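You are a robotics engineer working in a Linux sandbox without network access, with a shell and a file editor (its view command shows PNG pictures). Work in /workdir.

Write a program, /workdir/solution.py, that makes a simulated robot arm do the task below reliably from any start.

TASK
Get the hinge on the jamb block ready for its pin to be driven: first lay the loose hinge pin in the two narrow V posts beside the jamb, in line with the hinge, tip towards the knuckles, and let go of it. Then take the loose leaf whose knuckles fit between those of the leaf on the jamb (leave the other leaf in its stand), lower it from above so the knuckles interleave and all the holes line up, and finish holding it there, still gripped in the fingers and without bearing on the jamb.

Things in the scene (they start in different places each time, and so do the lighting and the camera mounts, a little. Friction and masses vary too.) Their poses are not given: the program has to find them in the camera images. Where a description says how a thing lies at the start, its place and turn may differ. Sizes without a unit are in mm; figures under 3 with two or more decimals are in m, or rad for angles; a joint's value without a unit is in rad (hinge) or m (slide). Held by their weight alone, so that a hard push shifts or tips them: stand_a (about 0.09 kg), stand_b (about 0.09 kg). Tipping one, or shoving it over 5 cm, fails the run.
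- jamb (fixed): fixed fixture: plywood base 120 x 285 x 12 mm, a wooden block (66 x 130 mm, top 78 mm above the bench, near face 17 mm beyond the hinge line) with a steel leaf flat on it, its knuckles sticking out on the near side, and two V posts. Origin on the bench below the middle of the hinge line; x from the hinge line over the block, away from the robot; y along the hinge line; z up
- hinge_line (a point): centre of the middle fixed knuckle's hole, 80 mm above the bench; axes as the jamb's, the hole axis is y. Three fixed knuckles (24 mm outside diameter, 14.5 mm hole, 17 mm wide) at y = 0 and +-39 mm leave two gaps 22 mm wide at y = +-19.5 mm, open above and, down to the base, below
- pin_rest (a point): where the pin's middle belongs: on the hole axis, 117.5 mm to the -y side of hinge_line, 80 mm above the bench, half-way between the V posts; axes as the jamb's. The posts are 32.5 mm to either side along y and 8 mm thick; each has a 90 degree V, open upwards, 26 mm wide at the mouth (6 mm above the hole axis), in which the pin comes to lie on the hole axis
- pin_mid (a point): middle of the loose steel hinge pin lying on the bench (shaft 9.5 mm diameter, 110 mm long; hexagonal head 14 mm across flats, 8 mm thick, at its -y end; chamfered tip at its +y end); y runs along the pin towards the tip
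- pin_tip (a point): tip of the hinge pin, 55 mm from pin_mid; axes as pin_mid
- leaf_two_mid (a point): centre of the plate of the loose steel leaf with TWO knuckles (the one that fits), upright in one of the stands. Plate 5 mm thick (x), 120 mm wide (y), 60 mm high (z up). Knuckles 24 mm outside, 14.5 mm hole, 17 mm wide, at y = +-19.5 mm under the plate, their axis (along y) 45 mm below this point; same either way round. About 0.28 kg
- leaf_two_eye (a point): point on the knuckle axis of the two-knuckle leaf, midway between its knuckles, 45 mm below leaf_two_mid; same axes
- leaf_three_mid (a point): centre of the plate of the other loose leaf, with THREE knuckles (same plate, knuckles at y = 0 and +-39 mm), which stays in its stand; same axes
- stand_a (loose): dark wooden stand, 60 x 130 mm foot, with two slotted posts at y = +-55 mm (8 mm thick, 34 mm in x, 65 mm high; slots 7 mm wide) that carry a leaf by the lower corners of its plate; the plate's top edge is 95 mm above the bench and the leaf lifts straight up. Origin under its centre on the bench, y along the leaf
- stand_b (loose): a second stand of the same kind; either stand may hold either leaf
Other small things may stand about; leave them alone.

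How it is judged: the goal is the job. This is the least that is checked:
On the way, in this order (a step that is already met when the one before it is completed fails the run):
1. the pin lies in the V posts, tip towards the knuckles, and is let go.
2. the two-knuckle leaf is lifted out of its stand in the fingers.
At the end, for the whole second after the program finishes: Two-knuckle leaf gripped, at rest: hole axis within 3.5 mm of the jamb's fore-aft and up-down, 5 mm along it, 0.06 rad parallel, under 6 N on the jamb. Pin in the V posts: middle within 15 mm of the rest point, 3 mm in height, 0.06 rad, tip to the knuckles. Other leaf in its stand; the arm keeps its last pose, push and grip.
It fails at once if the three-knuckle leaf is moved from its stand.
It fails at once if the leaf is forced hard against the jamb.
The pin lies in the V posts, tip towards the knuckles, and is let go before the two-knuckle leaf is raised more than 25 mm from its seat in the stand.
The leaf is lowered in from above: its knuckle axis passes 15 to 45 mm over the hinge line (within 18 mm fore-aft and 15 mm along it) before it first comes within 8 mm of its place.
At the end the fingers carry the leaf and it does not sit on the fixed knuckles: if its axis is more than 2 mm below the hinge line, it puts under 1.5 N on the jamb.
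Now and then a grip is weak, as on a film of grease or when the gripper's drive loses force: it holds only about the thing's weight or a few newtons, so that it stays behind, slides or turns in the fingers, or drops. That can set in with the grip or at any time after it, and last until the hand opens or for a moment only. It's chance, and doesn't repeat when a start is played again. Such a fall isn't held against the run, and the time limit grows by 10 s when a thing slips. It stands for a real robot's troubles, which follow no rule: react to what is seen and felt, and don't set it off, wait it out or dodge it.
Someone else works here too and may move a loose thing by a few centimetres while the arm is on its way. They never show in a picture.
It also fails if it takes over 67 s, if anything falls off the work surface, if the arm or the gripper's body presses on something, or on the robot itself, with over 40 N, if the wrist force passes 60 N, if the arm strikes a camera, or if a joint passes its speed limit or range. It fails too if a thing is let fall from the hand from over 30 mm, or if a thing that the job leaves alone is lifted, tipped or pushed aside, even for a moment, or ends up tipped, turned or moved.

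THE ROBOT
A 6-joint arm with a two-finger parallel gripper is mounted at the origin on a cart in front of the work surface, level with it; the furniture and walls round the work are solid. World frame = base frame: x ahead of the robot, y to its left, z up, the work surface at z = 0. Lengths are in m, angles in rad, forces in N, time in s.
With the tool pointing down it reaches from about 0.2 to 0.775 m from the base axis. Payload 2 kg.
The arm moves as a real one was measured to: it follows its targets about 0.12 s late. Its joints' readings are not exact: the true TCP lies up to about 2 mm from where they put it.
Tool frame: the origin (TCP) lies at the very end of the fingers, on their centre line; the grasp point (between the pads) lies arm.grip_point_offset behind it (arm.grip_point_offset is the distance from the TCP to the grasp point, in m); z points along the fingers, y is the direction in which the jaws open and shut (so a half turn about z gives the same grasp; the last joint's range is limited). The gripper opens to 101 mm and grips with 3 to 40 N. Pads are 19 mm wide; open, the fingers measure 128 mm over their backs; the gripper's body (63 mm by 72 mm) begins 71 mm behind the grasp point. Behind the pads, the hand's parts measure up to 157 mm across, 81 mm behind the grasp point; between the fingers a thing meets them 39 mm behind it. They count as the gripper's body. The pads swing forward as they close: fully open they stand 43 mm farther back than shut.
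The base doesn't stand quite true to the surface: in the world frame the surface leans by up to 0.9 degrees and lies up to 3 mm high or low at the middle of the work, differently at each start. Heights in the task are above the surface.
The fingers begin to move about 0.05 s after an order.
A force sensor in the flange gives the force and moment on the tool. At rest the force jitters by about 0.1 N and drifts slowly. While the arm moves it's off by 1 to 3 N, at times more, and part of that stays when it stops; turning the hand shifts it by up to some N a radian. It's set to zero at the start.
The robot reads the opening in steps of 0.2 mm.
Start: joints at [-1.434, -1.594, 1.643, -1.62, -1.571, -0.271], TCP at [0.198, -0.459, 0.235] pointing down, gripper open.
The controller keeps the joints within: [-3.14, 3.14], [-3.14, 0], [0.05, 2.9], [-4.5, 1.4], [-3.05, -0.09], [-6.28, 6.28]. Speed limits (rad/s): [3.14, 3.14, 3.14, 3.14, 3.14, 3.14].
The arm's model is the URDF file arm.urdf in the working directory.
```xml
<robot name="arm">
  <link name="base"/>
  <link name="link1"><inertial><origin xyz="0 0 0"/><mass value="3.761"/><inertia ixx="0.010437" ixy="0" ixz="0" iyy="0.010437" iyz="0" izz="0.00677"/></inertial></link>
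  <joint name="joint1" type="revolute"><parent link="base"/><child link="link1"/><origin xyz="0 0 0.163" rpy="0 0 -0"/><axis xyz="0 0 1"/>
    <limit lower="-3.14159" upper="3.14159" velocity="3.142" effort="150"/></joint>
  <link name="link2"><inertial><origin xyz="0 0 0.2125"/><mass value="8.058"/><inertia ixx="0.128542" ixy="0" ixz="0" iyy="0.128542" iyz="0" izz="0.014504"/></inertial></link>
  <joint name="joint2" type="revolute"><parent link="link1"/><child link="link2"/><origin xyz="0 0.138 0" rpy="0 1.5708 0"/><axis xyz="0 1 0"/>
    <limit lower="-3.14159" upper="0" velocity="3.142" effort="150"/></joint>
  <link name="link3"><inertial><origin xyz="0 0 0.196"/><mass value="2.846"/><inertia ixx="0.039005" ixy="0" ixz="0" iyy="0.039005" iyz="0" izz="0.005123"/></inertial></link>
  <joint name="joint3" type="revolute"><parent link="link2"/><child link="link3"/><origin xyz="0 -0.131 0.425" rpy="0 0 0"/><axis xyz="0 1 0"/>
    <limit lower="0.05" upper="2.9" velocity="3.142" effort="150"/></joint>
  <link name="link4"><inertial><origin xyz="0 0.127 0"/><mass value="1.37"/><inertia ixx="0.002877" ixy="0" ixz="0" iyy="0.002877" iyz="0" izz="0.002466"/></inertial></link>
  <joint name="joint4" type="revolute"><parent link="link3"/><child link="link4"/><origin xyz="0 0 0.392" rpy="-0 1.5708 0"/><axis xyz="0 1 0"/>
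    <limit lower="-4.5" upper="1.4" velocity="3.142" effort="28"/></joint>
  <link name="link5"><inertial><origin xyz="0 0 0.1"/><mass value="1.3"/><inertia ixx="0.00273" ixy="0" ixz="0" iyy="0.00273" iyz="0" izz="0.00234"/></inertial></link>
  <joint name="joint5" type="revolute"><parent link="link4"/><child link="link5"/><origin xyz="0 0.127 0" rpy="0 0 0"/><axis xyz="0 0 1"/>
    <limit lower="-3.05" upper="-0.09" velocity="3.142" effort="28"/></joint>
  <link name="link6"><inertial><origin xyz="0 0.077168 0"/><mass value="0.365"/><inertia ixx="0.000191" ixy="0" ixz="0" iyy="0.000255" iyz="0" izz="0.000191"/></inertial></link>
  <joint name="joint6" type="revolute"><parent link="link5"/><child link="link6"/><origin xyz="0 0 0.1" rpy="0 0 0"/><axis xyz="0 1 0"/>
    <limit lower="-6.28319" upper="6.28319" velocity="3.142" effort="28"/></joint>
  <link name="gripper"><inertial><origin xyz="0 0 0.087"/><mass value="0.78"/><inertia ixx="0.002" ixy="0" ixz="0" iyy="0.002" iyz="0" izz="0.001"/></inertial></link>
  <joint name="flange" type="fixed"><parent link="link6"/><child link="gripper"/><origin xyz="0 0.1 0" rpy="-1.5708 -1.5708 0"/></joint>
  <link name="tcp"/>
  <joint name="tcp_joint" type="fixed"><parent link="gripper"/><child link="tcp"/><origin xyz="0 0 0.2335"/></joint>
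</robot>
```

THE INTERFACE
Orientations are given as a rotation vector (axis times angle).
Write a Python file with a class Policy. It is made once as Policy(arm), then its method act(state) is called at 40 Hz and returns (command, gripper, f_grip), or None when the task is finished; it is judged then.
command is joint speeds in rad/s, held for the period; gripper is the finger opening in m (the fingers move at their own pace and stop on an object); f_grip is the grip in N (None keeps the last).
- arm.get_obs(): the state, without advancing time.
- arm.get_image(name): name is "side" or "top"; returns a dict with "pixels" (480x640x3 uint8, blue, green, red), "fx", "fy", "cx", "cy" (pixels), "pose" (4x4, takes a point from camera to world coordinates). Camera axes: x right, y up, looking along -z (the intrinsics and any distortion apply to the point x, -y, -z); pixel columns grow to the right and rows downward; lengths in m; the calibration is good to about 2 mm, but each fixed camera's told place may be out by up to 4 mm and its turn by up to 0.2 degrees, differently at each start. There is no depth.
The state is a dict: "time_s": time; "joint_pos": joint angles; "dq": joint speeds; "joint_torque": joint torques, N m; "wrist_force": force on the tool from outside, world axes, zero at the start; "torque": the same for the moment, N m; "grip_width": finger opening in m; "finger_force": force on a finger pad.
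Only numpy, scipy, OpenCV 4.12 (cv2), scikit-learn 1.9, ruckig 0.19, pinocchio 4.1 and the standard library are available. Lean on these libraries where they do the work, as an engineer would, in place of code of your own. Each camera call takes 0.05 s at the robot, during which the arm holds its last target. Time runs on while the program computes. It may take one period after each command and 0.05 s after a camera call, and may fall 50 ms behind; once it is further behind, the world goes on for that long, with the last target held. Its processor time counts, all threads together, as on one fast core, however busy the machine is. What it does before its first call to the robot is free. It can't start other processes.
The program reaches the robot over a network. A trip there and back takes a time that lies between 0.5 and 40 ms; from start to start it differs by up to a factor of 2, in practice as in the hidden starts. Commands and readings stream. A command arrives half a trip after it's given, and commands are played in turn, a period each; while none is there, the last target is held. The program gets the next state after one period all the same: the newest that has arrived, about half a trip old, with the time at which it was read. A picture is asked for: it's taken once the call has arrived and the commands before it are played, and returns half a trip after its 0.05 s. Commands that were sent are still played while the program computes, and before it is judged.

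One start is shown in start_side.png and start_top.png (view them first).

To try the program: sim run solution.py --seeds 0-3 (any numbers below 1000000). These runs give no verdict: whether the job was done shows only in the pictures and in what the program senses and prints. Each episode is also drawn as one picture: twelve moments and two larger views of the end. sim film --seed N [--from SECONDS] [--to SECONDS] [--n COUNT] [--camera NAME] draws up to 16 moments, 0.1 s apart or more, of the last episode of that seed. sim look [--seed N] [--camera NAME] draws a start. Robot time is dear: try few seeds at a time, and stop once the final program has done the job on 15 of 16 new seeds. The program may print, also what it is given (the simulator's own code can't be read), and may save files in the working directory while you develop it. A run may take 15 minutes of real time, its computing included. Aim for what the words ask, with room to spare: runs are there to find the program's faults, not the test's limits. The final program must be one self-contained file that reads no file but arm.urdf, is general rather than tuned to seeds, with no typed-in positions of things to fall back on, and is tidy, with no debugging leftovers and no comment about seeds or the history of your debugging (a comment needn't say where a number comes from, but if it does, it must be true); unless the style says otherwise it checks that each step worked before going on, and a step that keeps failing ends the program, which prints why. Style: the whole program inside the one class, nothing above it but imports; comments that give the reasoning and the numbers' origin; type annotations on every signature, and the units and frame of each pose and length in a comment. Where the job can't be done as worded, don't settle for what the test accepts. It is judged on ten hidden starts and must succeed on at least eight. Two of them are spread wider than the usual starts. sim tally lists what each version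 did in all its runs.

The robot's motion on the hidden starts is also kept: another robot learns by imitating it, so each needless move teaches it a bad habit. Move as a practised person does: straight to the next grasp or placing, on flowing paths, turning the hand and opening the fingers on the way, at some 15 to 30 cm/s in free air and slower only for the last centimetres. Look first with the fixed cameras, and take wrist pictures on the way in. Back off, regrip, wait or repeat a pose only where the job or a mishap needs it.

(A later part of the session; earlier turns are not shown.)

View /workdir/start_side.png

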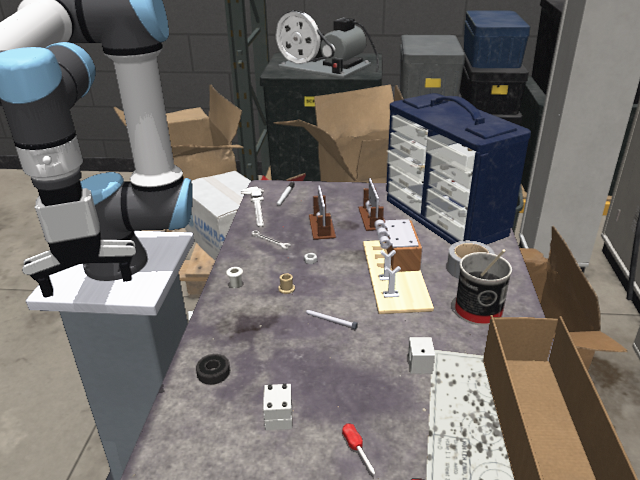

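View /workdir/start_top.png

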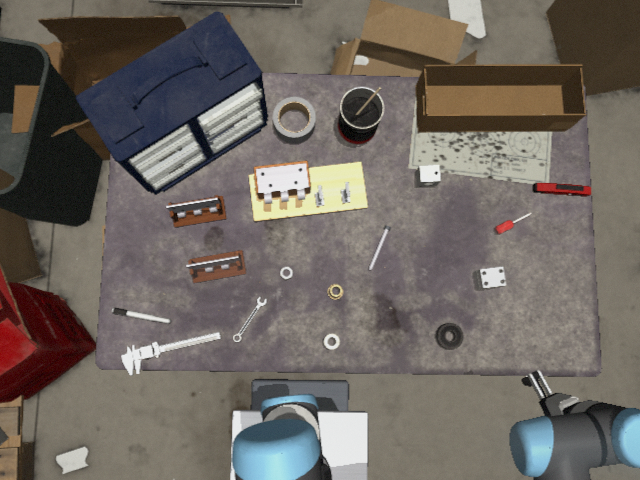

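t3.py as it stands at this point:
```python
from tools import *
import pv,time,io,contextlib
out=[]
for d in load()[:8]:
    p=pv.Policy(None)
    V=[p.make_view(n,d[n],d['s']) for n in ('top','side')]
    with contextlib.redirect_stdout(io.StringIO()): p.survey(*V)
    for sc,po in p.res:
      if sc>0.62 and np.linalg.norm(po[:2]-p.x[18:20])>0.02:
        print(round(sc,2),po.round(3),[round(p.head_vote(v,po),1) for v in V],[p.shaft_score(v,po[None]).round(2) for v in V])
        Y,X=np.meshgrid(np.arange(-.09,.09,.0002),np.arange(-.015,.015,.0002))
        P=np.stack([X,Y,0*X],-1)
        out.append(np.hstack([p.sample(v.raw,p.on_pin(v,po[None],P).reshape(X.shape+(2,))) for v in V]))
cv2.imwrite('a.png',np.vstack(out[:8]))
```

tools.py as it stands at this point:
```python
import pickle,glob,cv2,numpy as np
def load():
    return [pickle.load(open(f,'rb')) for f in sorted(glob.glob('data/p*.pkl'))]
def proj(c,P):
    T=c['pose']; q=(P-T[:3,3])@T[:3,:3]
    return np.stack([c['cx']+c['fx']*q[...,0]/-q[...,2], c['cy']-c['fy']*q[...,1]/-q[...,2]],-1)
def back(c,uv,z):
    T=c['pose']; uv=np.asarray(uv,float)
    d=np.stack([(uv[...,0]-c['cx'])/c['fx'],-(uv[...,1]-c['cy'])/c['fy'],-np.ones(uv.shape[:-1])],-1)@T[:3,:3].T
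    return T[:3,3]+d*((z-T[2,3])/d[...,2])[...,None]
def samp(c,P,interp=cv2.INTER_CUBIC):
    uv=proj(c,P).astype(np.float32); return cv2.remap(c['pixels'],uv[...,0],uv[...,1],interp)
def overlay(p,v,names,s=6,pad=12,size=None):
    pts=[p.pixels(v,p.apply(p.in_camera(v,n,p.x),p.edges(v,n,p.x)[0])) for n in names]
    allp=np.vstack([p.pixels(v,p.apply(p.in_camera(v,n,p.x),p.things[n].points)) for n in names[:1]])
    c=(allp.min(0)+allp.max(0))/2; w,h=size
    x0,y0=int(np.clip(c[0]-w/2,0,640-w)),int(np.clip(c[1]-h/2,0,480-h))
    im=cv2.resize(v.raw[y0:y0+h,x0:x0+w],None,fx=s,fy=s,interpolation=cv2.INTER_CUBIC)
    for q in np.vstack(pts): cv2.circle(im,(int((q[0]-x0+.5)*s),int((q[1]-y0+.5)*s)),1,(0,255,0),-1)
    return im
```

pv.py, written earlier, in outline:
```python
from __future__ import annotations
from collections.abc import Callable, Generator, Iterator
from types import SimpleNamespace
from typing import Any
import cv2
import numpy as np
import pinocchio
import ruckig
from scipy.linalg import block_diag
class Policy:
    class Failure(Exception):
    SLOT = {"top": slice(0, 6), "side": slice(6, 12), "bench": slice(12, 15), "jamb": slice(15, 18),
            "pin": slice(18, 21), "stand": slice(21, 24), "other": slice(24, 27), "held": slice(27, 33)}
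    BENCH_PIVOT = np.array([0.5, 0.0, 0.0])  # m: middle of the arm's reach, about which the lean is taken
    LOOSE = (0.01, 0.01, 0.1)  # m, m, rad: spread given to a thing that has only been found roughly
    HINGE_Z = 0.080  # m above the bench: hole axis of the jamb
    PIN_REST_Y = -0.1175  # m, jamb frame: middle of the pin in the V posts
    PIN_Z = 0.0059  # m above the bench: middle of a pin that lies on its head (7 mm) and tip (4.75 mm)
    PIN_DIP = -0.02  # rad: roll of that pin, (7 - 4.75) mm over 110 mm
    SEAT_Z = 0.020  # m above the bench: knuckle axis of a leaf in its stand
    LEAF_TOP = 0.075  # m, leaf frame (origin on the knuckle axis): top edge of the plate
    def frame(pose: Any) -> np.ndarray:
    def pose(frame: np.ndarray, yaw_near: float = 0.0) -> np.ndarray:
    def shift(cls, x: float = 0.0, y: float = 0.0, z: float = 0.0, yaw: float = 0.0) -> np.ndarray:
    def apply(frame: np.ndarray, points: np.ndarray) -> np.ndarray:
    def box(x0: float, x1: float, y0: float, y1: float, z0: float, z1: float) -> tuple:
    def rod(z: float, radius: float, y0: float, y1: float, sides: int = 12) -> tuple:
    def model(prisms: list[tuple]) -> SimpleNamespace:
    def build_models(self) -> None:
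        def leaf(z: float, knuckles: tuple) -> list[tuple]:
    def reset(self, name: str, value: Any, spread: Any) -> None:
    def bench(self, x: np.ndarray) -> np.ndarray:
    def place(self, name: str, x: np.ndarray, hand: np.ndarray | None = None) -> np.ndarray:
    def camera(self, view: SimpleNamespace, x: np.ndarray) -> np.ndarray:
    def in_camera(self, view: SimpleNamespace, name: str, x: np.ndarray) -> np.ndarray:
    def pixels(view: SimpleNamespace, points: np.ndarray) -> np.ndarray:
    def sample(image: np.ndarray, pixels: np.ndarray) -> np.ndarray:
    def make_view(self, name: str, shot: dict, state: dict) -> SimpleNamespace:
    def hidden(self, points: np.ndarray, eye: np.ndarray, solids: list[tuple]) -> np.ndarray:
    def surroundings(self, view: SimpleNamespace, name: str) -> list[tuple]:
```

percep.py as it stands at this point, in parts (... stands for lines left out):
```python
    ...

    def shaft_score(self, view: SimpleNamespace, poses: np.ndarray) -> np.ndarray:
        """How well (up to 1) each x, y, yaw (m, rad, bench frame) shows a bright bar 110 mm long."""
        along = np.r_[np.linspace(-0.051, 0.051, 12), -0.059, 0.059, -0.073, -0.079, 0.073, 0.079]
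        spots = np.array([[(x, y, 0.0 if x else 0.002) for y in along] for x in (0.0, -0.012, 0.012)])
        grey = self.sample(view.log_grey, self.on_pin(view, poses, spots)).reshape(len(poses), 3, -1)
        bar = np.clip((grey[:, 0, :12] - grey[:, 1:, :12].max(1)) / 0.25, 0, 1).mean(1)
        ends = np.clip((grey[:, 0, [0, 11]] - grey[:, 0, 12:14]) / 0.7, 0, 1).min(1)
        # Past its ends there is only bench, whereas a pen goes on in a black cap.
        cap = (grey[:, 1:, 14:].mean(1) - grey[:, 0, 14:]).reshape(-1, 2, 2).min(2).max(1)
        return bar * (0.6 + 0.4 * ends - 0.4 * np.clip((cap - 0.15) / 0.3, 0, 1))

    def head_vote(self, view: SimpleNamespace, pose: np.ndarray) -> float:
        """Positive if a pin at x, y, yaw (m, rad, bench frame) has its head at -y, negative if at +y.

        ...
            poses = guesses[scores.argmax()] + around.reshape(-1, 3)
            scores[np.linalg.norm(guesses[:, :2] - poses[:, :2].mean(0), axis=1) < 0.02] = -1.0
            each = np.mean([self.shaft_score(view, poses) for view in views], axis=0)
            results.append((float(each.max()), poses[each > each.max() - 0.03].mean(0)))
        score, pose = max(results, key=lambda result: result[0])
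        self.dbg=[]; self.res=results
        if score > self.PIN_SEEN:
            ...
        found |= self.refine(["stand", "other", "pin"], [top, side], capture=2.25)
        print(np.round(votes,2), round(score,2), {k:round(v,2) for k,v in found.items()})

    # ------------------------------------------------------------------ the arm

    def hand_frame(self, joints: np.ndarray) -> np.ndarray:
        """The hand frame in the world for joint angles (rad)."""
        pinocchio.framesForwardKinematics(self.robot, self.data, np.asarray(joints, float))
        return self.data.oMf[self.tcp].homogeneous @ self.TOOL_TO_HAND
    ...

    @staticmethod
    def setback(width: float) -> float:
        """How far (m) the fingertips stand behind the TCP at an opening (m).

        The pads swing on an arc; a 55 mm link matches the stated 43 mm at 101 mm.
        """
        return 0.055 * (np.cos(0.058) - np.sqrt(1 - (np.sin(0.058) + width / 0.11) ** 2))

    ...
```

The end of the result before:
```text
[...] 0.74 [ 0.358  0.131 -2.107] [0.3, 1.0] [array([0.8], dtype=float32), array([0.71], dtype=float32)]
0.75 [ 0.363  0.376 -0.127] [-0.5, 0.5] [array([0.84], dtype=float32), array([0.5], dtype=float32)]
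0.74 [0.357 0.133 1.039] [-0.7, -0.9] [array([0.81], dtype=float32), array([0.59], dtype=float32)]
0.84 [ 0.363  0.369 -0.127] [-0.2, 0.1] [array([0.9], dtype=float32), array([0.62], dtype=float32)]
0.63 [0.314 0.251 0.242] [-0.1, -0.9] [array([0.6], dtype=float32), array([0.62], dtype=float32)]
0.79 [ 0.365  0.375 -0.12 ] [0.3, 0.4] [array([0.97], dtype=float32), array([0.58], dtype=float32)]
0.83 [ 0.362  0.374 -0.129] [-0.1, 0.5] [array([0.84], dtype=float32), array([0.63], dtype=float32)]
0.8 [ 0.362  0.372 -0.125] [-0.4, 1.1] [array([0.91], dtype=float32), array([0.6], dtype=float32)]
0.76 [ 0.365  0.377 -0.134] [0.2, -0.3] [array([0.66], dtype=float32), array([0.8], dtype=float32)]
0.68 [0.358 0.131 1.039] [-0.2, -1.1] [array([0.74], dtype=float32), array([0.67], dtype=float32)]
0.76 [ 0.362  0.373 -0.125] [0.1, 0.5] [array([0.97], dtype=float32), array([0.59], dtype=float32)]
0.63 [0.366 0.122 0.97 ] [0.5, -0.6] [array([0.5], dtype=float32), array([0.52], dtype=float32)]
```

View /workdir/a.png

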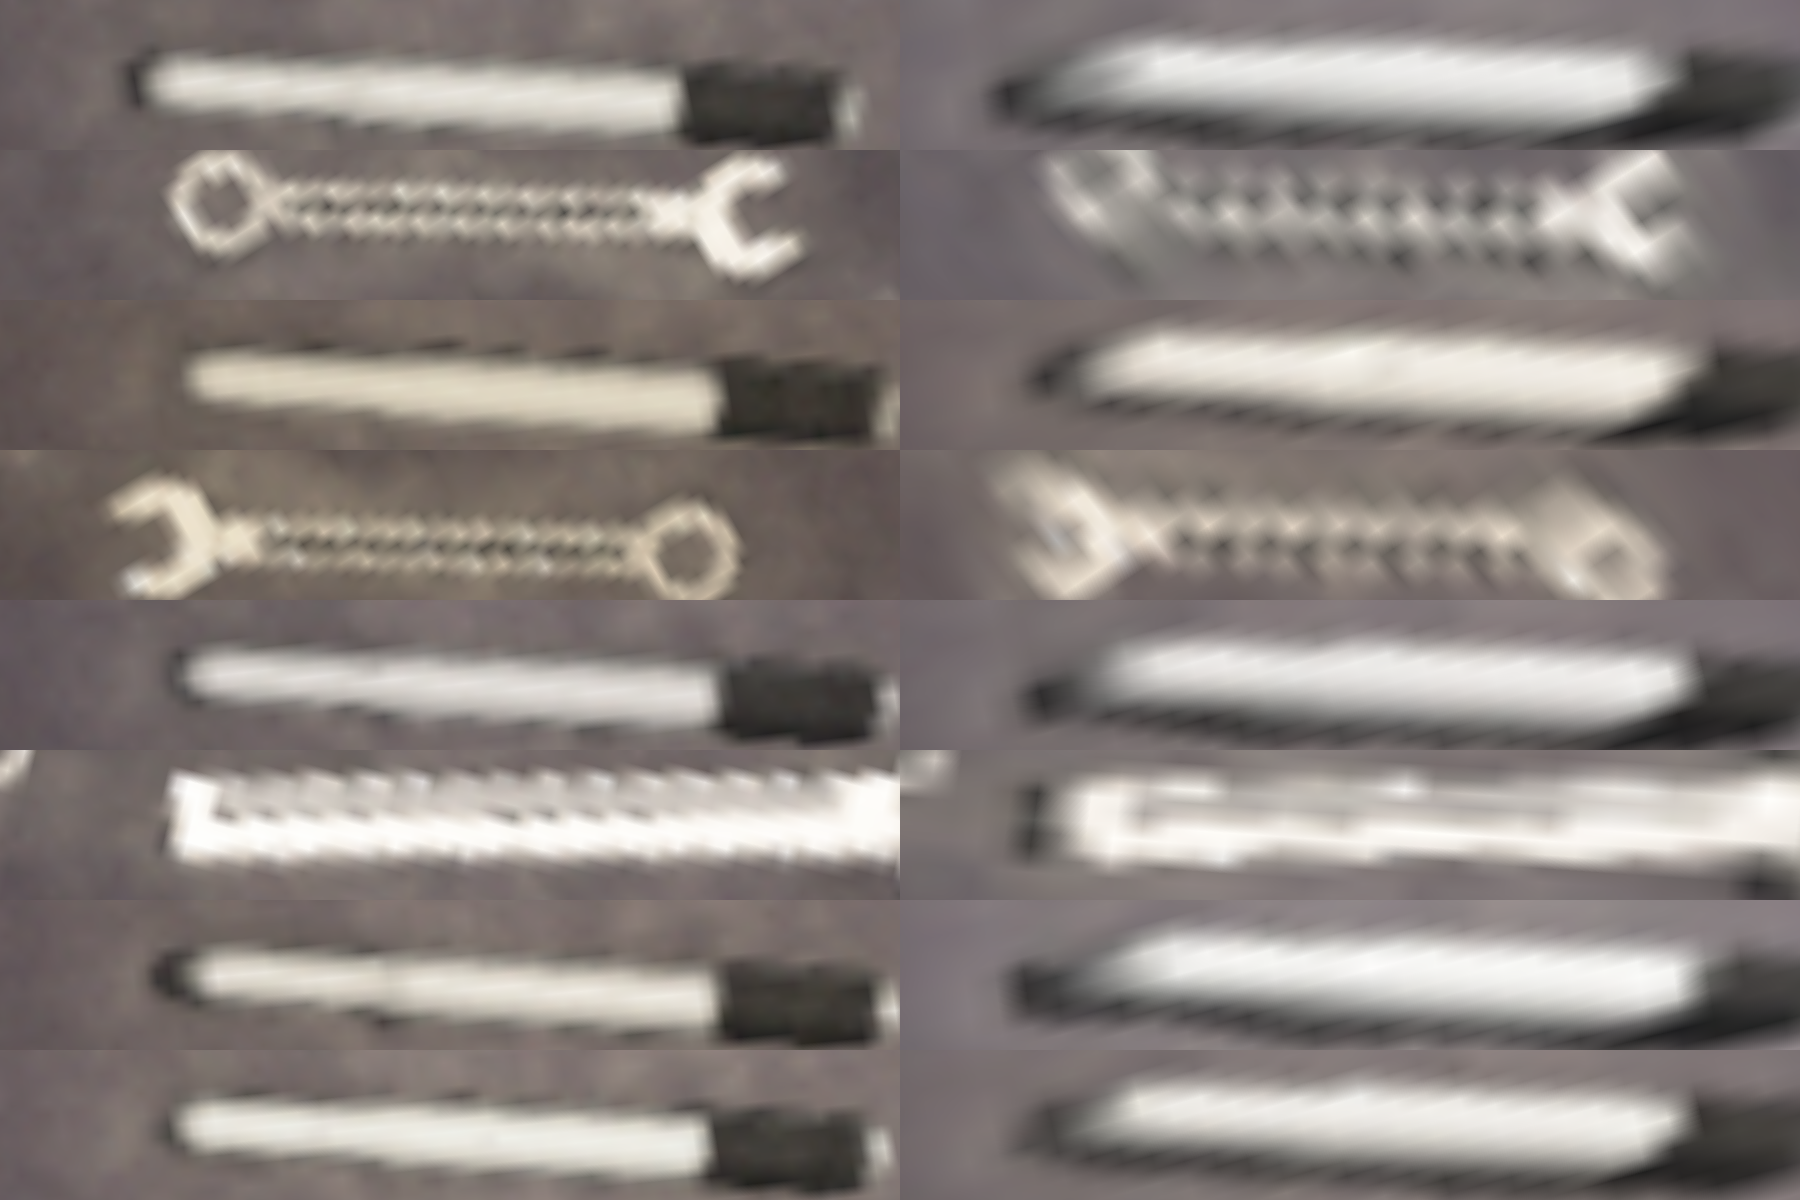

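```bash
cd /workdir; python - <<'E'
s=open('percep.py').read()
s=s.replace(", -0.059, 0.059, -0.073, -0.079, 0.073, 0.079]",", -0.059, 0.059]")
a=s.index("        # Past its ends there"); b=s.index("    def head_vote")
s=s[:a]+'''        rough = np.abs(np.diff(grey[:, 0, 1:11])).mean(1)  # a forged tool is mottled, the pin is even
        return bar * (0.6 + 0.4 * ends - np.clip(2 * (rough - 0.04), 0, 0.4))

    def capped(self, view: SimpleNamespace, pose: np.ndarray) -> float:
        """Towards 1 if the bar at x, y, yaw (m, rad, bench frame) goes on in a long black cap, as a pen does."""
        spots = np.array([[(x, y, 0.0) for x in (-0.018, -0.003, 0.0, 0.003, 0.018)]
                          for y in (-0.076, -0.070, 0.070, 0.076)])
        grey = self.sample(view.log_grey, self.on_pin(view, pose[None], spots)).reshape(2, 2, 5)
        darker = grey[..., [0, 4]].min(-1) - grey[..., 1:4].min(-1)
        return float(np.clip(darker.min(1).max() / 0.4 - 0.4, 0, 1))

'''+s[b:]
s=s.replace('''            results.append((float(each.max()), poses[each > each.max() - 0.03].mean(0)))
''','''            pose = poses[each > each.max() - 0.03].mean(0)
            results.append((float(each.max() - 0.4 * np.mean([self.capped(view, pose) for view in views])), pose))
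''')
s=s[:s.index("    # ------------------------------------------------------------------ the arm")]
open('percep.py','w').write(s)
E
cat > motion.py <<'E'
    # ------------------------------------------------------------------ the arm

    TOOL_TO_HAND = np.array([[0, 1, 0, 0], [1, 0, 0, 0], [0, 0, -1, 0], [0, 0, 0, 1.0]])
    DT = 0.025

    def hand_frame(self, joints: np.ndarray) -> np.ndarray:
        """The hand frame in the world for joint angles (rad)."""
        pinocchio.framesForwardKinematics(self.robot, self.data, np.asarray(joints, float))
        return self.data.oMf[self.tcp].homogeneous @ self.TOOL_TO_HAND

    def joints_for(self, pose: np.ndarray) -> np.ndarray:
        """Joint angles (rad) for a hand pose close to the last one, by Newton steps."""
        joints, wanted = self.joints.copy(), self.frame(pose)
        for _ in range(3):
            now = self.hand_frame(joints)
            error = np.r_[wanted[:3, 3] - now[:3, 3], pinocchio.log3(wanted[:3, :3] @ now[:3, :3].T)]
            jacobian = pinocchio.computeFrameJacobian(self.robot, self.data, joints, self.tcp, pinocchio.LOCAL_WORLD_ALIGNED)
            joints += np.linalg.solve(jacobian.T @ jacobian + 1e-5 * np.eye(6), jacobian.T @ error)
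        return joints

    @staticmethod
    def setback(width: float) -> float:
        """How far (m) the fingertips stand behind the TCP at an opening (m).

        The pads swing on an arc; a 55 mm link matches the stated 43 mm at 101 mm.
        """
        return 0.055 * (np.cos(0.058) - np.sqrt(1 - (np.sin(0.058) + width / 0.11) ** 2))

    def move(self, goal: np.ndarray, speed: float, accel: float = 0.7) -> None:
        """Add a straight leg from the present goal to a new hand pose, at speed (m/s) and accel (m/s^2).

        Legs add up, so one begun before the last has ended rounds the corner between them.
        """
        change = goal - self.goal
        length, turn = np.linalg.norm(change[:3]) + 1e-6, np.linalg.norm(change[3:]) + 1e-6
        request, profile = ruckig.InputParameter(1), ruckig.Trajectory(1)
        request.current_position, request.target_position = [0.0], [1.0]
        request.max_velocity = [min(speed / length, 1.7 / turn, 1e2)]  # turning at 1.7 rad/s at most
        request.max_acceleration = [min(accel / length, 4.0 / turn, 1e3)]
        request.max_jerk = [8 * request.max_acceleration[0]]
        ruckig.Ruckig(1).calculate(request, profile)
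        self.legs.append(SimpleNamespace(change=change, profile=profile, time=0.0))
        self.goal = goal.copy()

    def setpoint(self) -> np.ndarray:
        """The hand pose that the legs have reached."""
        return self.goal - sum(leg.change * (1 - leg.profile.at_time(leg.time)[0][0]) for leg in self.legs)

    def time_left(self) -> float:
        """Seconds until all legs have ended."""
        return max((leg.profile.duration - leg.time for leg in self.legs), default=0.0)

    def hand_pose(self) -> np.ndarray:
        """The hand's pose as the joints read."""
        return self.pose(self.hand_frame(self.state["joint_pos"]), self.goal[5])

    @staticmethod
    def raised(pose: np.ndarray, height: float) -> np.ndarray:
        """A hand pose drawn back by height (m) along the fingers."""
        return pose + np.r_[height * Policy.frame(pose)[:3, 2], 0, 0, 0]

    def wait(self, seconds: float) -> Iterator[None]:
        """Let so many seconds pass."""
        for _ in range(round(seconds / self.DT)):
            yield

    def until(self, left: float = 0.0) -> Iterator[None]:
        """Go on until the legs have only so many seconds left."""
        while self.time_left() > left:
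            yield

    def guarded(self, limit: float, left: float = 0.0) -> Generator[None, None, bool]:
        """Like until, but stop where the hand is if the force jumps by limit (N); returns whether it did.

        The sensor's error wanders as the arm moves, so the force is compared with that of 0.2 to 0.5 s ago.
        """
        lag = 0.0 if left else 0.15
        while self.time_left() > left or lag > 0:
            lag -= self.DT * (not self.legs)
            yield
            self.push = self.forces[-1] - np.median(self.forces[-20:-8], axis=0)
            if np.linalg.norm(self.push) > limit:
                self.goal, self.legs = self.hand_pose(), []
                return True
        return False

    def look(self, *names: str) -> list[SimpleNamespace]:
        """Take a picture with each named camera."""
        views = []
        for name in names:
            shot = self.arm.get_image(name)
            views.append(self.make_view(name, shot, self.arm.get_obs()))
        return views

    def grip(self, force: float) -> Generator[None, None, float]:
        """Close the fingers with force (N) until they stop; returns the opening (m)."""
        self.opening, self.force = 0.0, force
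        widths = []
        while len(widths) < 8 or (widths[-4] - widths[-1] > 0.0003 and len(widths) < 80):
            yield
            widths.append(self.state["grip_width"])
        return widths[-1]

    def hand_for(self, frame: np.ndarray, either_way: bool = False) -> np.ndarray:
        """The hand pose for a frame, by the shortest turn; with either_way a half turn counts as the same."""
        pose = self.pose(frame, self.goal[5])
        if either_way and abs(pose[5] - self.goal[5]) > np.pi / 2:
            return self.pose(frame @ self.shift(yaw=np.pi), self.goal[5])
        return pose

    def carrying_to(self, frame: np.ndarray) -> np.ndarray:
        """The hand pose that brings the held thing to a frame in the world."""
        return self.hand_for(frame @ np.linalg.inv(self.frame(self.x[self.SLOT["held"]])))

    # ------------------------------------------------------------------ the job

    def job(self) -> Iterator[None]:
        self.survey(*self.look("top", "side"))
        self.opening = 0.030
        pin = self.place("pin", self.x)
        grasp = self.hand_for(pin @ self.frame((0, -0.007, 0, -self.PIN_DIP, 0, 0)) @ self.shift(z=-self.PIN_Z), True)
        self.move(self.raised(grasp, 0.09), 0.28)
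        yield from self.until(0.5)
        self.move(self.raised(grasp, 0.03), 0.15)
        yield from self.until(0.1)
        views = self.look("side", "top")
        print("pin again", [self.shaft_score(v, self.x[None, 18:21]) for v in views])
        self.move(self.raised(grasp, 0.006), 0.06, 0.3)
        yield from self.until(0.1)
        self.move(self.raised(grasp, -0.012), 0.010, 0.2)
        hit = yield from self.guarded(4.0)
        print("touch", hit, self.state["time_s"], (self.goal - grasp)[2] + self.setback(0.03))
        self.move(self.raised(self.goal, 0.0035), 0.05)
        yield from self.wait(0.1)
        width = yield from self.grip(25.0)
        print("pin width", width)
        held = self.pose(np.linalg.inv(self.frame(self.goal)) @ pin)
        held[[0, 2, 4, 5]] = 0.0, 0.0045, 0.0, np.pi * round(held[5] / np.pi)
        self.reset("held", held, (0.001, 0.003, 0.0015, 0.02, 0.001, 0.01))
        self.things["held"] = self.things.pop("pin")
        rest = self.place("jamb", self.x) @ self.shift(0, self.PIN_REST_Y, self.HINGE_Z)
        above = self.carrying_to(rest @ self.shift(z=0.04))
        self.move(self.raised(self.goal, above[2] - self.goal[2]), 0.25)
        yield from self.until(0.5)
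        self.move(above, 0.25)
        yield from self.until(0.25)
        self.move(self.raised(above, -0.018), 0.1)
        yield from self.until()
        yield from self.wait(0.15)
        views = self.look("side", "top")
        self.move(self.raised(self.goal, -0.017), 0.06, 0.3)
        yield from self.until(0.1)
        self.move(self.raised(self.goal, -0.011), 0.010, 0.2)
        hit = yield from self.guarded(3.0)
        print("V", hit, self.state["time_s"], (self.goal - above)[2] + 0.04)
        self.opening = 0.030
        yield from self.wait(0.3)
        grasp = self.hand_for(self.place("stand", self.x) @ self.shift(z=0.095 - 0.036), True)
        self.move(self.raised(self.goal, 0.06), 0.2)
        yield from self.until(0.3)
        del self.things["held"]
        self.move(self.raised(grasp, 0.075), 0.28)
        yield from self.until(0.3)
        self.move(self.raised(grasp, 0.05), 0.1)
        yield from self.until(0.1)
        views = self.look("side", "top")
        self.move(grasp, 0.05, 0.3)
        hit = yield from self.guarded(6.0)
        if hit:
            print("hit")
            return
        width = yield from self.grip(40.0)
        print("leaf width", width)
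        self.reset("held", (0, 0, 0.036 - 0.075, 0, 0, 0), (0.001, 0.003, 0.003, 0.02, 0.01, 0.01))
        self.things["held"] = self.models["leaf"]
        self.move(self.raised(self.goal, 0.115), 0.15, 0.4)
        yield from self.until(0.3)
        above = self.carrying_to(self.place("jamb", self.x) @ self.shift(z=self.HINGE_Z + 0.055))
        self.move(above, 0.22, 0.5)
        yield from self.until(0.3)
        self.move(self.raised(above, -0.02), 0.1, 0.4)
        yield from self.until()
        yield from self.wait(0.2)
        views = self.look("side", "top")
        self.move(self.raised(self.goal, -0.033), 0.015, 0.2)
        hit = yield from self.guarded(4.0)
        print("hinge", hit, self.state["time_s"], (self.goal - above)[2] + 0.055)
        yield from self.wait(0.3)
        views = self.look("side", "top")

    def __init__(self, arm: Any) -> None:
        self.arm = arm
        self.robot = pinocchio.buildModelFromUrdf("arm.urdf")
        self.data = self.robot.createData()
        self.tcp = self.robot.getFrameId("tcp")
        cv2.setNumThreads(1)
        self.build_models()
        self.things: dict[str, SimpleNamespace] = {}
        self.pin_height = self.PIN_Z
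        self.x, self.cov = np.zeros(33), np.eye(33)
        for name in ("top", "side"):
            self.reset(name, 0.0, 3 * [0.0023] + 3 * [0.0018])
        self.reset("bench", 0.0, (0.002, 0.007, 0.007))
        self.legs, self.forces, self.joints = [], [], None
        self.opening, self.force = 0.101, 25.0
        self.script = self.job()

    def act(self, state: dict) -> tuple[np.ndarray, float, float] | None:
        self.state = state
        self.forces.append(np.array(state["wrist_force"]))
        if self.joints is None:
            self.joints = np.array(state["joint_pos"], float)
            self.goal = self.pose(self.hand_frame(self.joints))
        try:
            next(self.script)
        except StopIteration:
            return None
        except self.Failure as failure:
            print(f"Stopped: {failure}")
            return None
        for leg in self.legs:
            leg.time += self.DT
        self.legs = [leg for leg in self.legs if leg.time < leg.profile.duration]
        speeds = (self.joints_for(self.setpoint()) - self.joints) / self.DT
        speeds /= max(1.0, np.abs(speeds).max() / 2.6)
        self.joints += speeds * self.DT
        return speeds, self.opening, self.force
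E
cat > logger.py <<'E'

import pickle, time, os
Base = Policy
class Policy(Base):
    def __init__(self, arm):
        self.log=[]; self.shots=[]; self.tag='runs/r%d_%d.pkl'%(time.time()*1000,os.getpid())
        super().__init__(arm)
    def make_view(self, name, shot, state):
        self.shots.append(dict(name=name,shot=shot,state=state,x=self.x.copy(),cov=self.cov.copy(),things={k:[n for n,m in self.models.items() if m is v][0] for k,v in self.things.items()}))
        return super().make_view(name, shot, state)
    def act(self, s):
        try: r=super().act(s)
        except Exception:
            import traceback; print(traceback.format_exc()); r=None
        self.log.append(dict(s,cmd=self.setpoint(),hand=self.pose(self.hand_frame(s['joint_pos']),self.goal[5]),qc=self.joints.copy(),opening=self.opening))
        if r is None:
            pickle.dump(dict(log=self.log,shots=self.shots,x=self.x),open(self.tag,'wb')); print(self.tag)
        return r
E
mkdir -p runs; cat head.py percep.py motion.py > pv.py; python t3.py; cat pv.py logger.py > dev.py; sim run dev.py --seeds 0-1
```

```text
0.65 [0.315 0.253 0.205] [-0.3, -0.8] [array([0.64], dtype=float32), array([0.6], dtype=float32)]
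seed 0: ran (22.44 s, 0.52 s of it while the program computed)
  peaks (forces smoothed over 0.04 s; joint_speed as a share of its limit): {'wrist_N': 16.77, 'joint_speed': 0.5}
  printed:
    [-0.78  0.79] 0.87 {'jamb': 0.82, 'stand': 0.7, 'other': 0.78, 'pin': 0.85}
    pin again [array([0.5592128], dtype=float32), array([0.05941141], dtype=float32)]
    touch True 4.1083 0.004505598916907802
    pin width 0.0074
    V True 8.6 0.003907300547295288
    leaf width 0.004
    hinge False 20.7167 0.002002276774918106
    runs/r1799221798076_1307.pkl
seed 1: ran (18.61 s, 0.53 s of it while the program computed)
  peaks (forces smoothed over 0.04 s; joint_speed as a share of its limit): {'wrist_N': 9.8, 'joint_speed': 0.47}
  printed:
    [-0.73  0.74] 0.87 {'jamb': 0.74, 'stand': 0.82, 'other': 0.83, 'pin': 0.84}
    pin again [array([0.56248814], dtype=float32), array([0.08995605], dtype=float32)]
    touch True 3.9833 0.005973894462849877
    pin width 0.0074
    V True 7.525 0.00415308050055891
    leaf width 0.004
    hinge True 16.8833 0.025151254399975766
    runs/r1799221798047_1308.pkl
seed 0 drawn, picture: /workdir/pics/film_16_0.png
seed 1 drawn, picture: /workdir/pics/film_16_1.png
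2 run
```

View /workdir/pics/film_16_0.png

```bash
cd /workdir; python -c "import matplotlib; print(matplotlib.__version__)"; cat >> tools.py <<'E'
def run(f): return pickle.load(open(glob.glob('runs/*%s*'%f)[0],'rb'))
def restore(P,sh):
    p=P(None); p.x=sh['x'].copy(); p.cov=sh['cov'].copy(); p.things={k:p.models[m] for k,m in sh['things'].items()}
    return p,p.make_view(sh['name'],sh['shot'],sh['state'])
def plot(series,t,name='a.png',W=1800,H=190):
    ims=[]
    for lab,y in series.items():
        y=np.asarray(y,float).reshape(len(t),-1); im=np.full((H,W,3),255,np.uint8); lo,hi=y.min(),y.max()+1e-9
        for s in range(int(t[0])+1,int(t[-1])+1):
            x=int((s-t[0])/(t[-1]-t[0])*W); cv2.line(im,(x,0),(x,H),(220,220,220)); cv2.putText(im,str(s),(x,H-3),0,.4,(0,0,0))
        z=int(H-5-(0-lo)/(hi-lo)*(H-10)); cv2.line(im,(0,z),(W,z),(200,200,200))
        for k in range(y.shape[1]):
            cv2.polylines(im,[np.c_[(t-t[0])/(t[-1]-t[0])*W,H-5-(y[:,k]-lo)/(hi-lo)*(H-10)].astype(np.int32)],False,[(0,0,255),(0,160,0),(255,0,0)][k%3])
        cv2.putText(im,'%s %.4g..%.4g'%(lab,lo,hi),(5,15),0,.55,(0,0,0)); cv2.line(im,(0,H-1),(W,H-1),(0,0,0)); ims.append(im)
    cv2.imwrite(name,np.vstack(ims))
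def plotrun(f,t0=0,t1=99,name='a.png'):
    L=[l for l in run(f)['log'] if t0<=l['time_s']<=t1]; g=lambda k:np.array([l[k] for l in L]); t=g('time_s')
    v=np.linalg.norm(np.gradient(g('hand')[:,:3],axis=0),axis=1)/np.maximum(np.gradient(t),1e-3)
    plot({'z':g('hand')[:,2],'speed':v,'err mm':1000*(g('cmd')-g('hand'))[:,:3].clip(-.004,.004),'F':g('wrist_force'),'T':g('torque'),'w':g('grip_width').clip(0,.035),'ff':g('finger_force')},t,name)
E
python -c "
from tools import *
plotrun('1307')
import pv
out=[]
for f in ('1307','1308'):
  R=run(f); row=[]
  for sh in R['shots'][2:]:
    p,v=restore(pv.Policy,sh); n='pin' if 'pin' in p.things else 'held' if 'held' in p.things else 'stand'
    row.append(overlay(p,v,[n],s=4,size=(110,110)))
  out+= [np.hstack(row[0::2]),np.hstack(row[1::2])]
cv2.imwrite('b.png',np.vstack(out))
"
```

View /workdir/a.png

View /workdir/b.png

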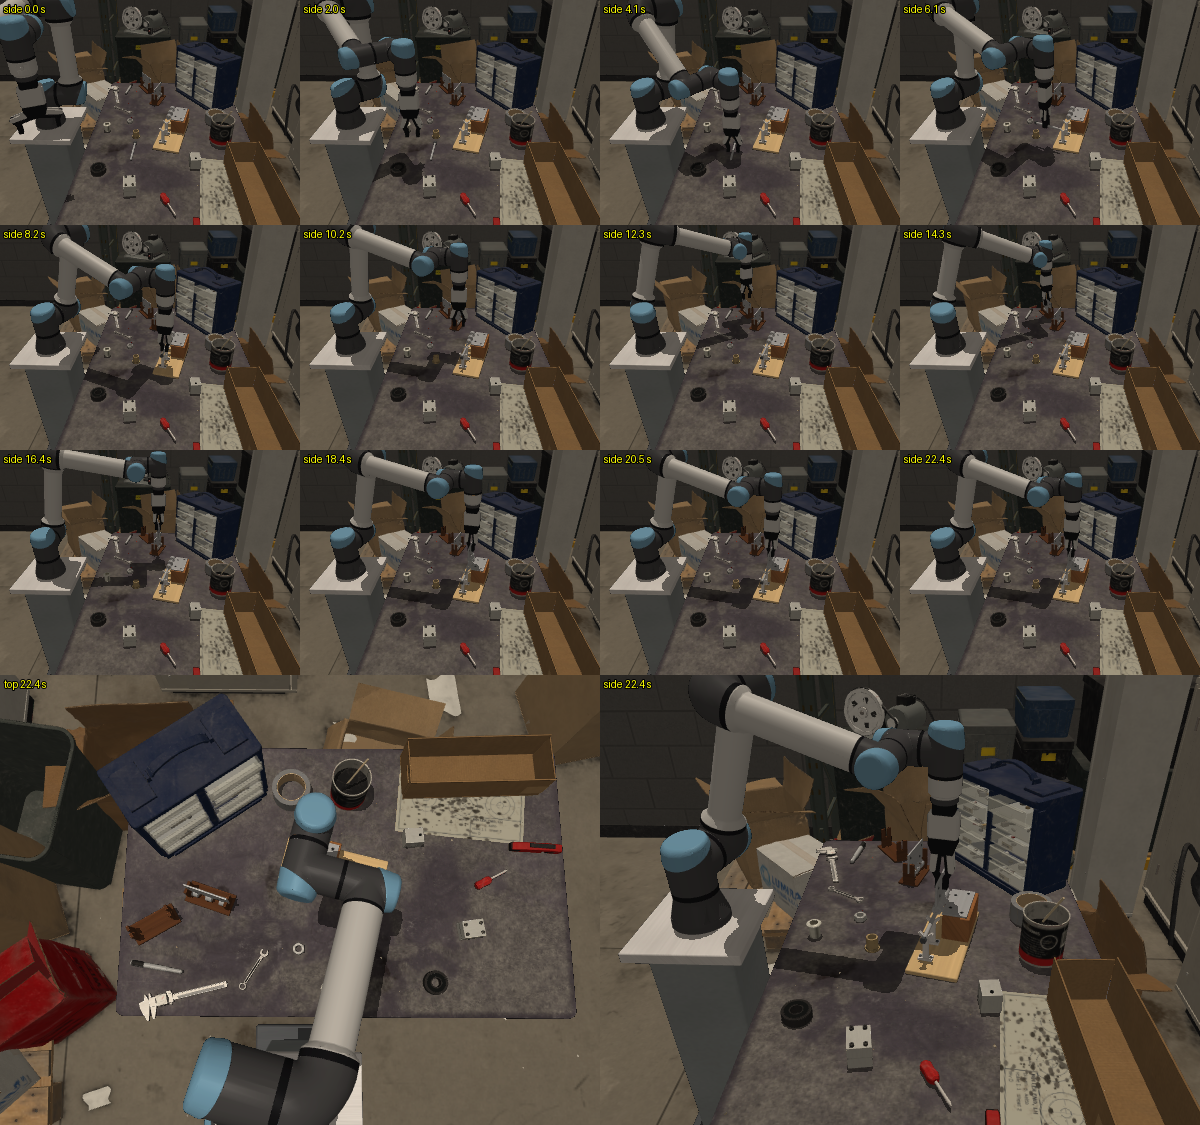

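```text
Traceback (most recent call last):
  File "<string>", line 1, in <module>
    import matplotlib; print(matplotlib.__version__)
    ^^^^^^^^^^^^^^^^^
ModuleNotFoundError: No module named 'matplotlib'
```

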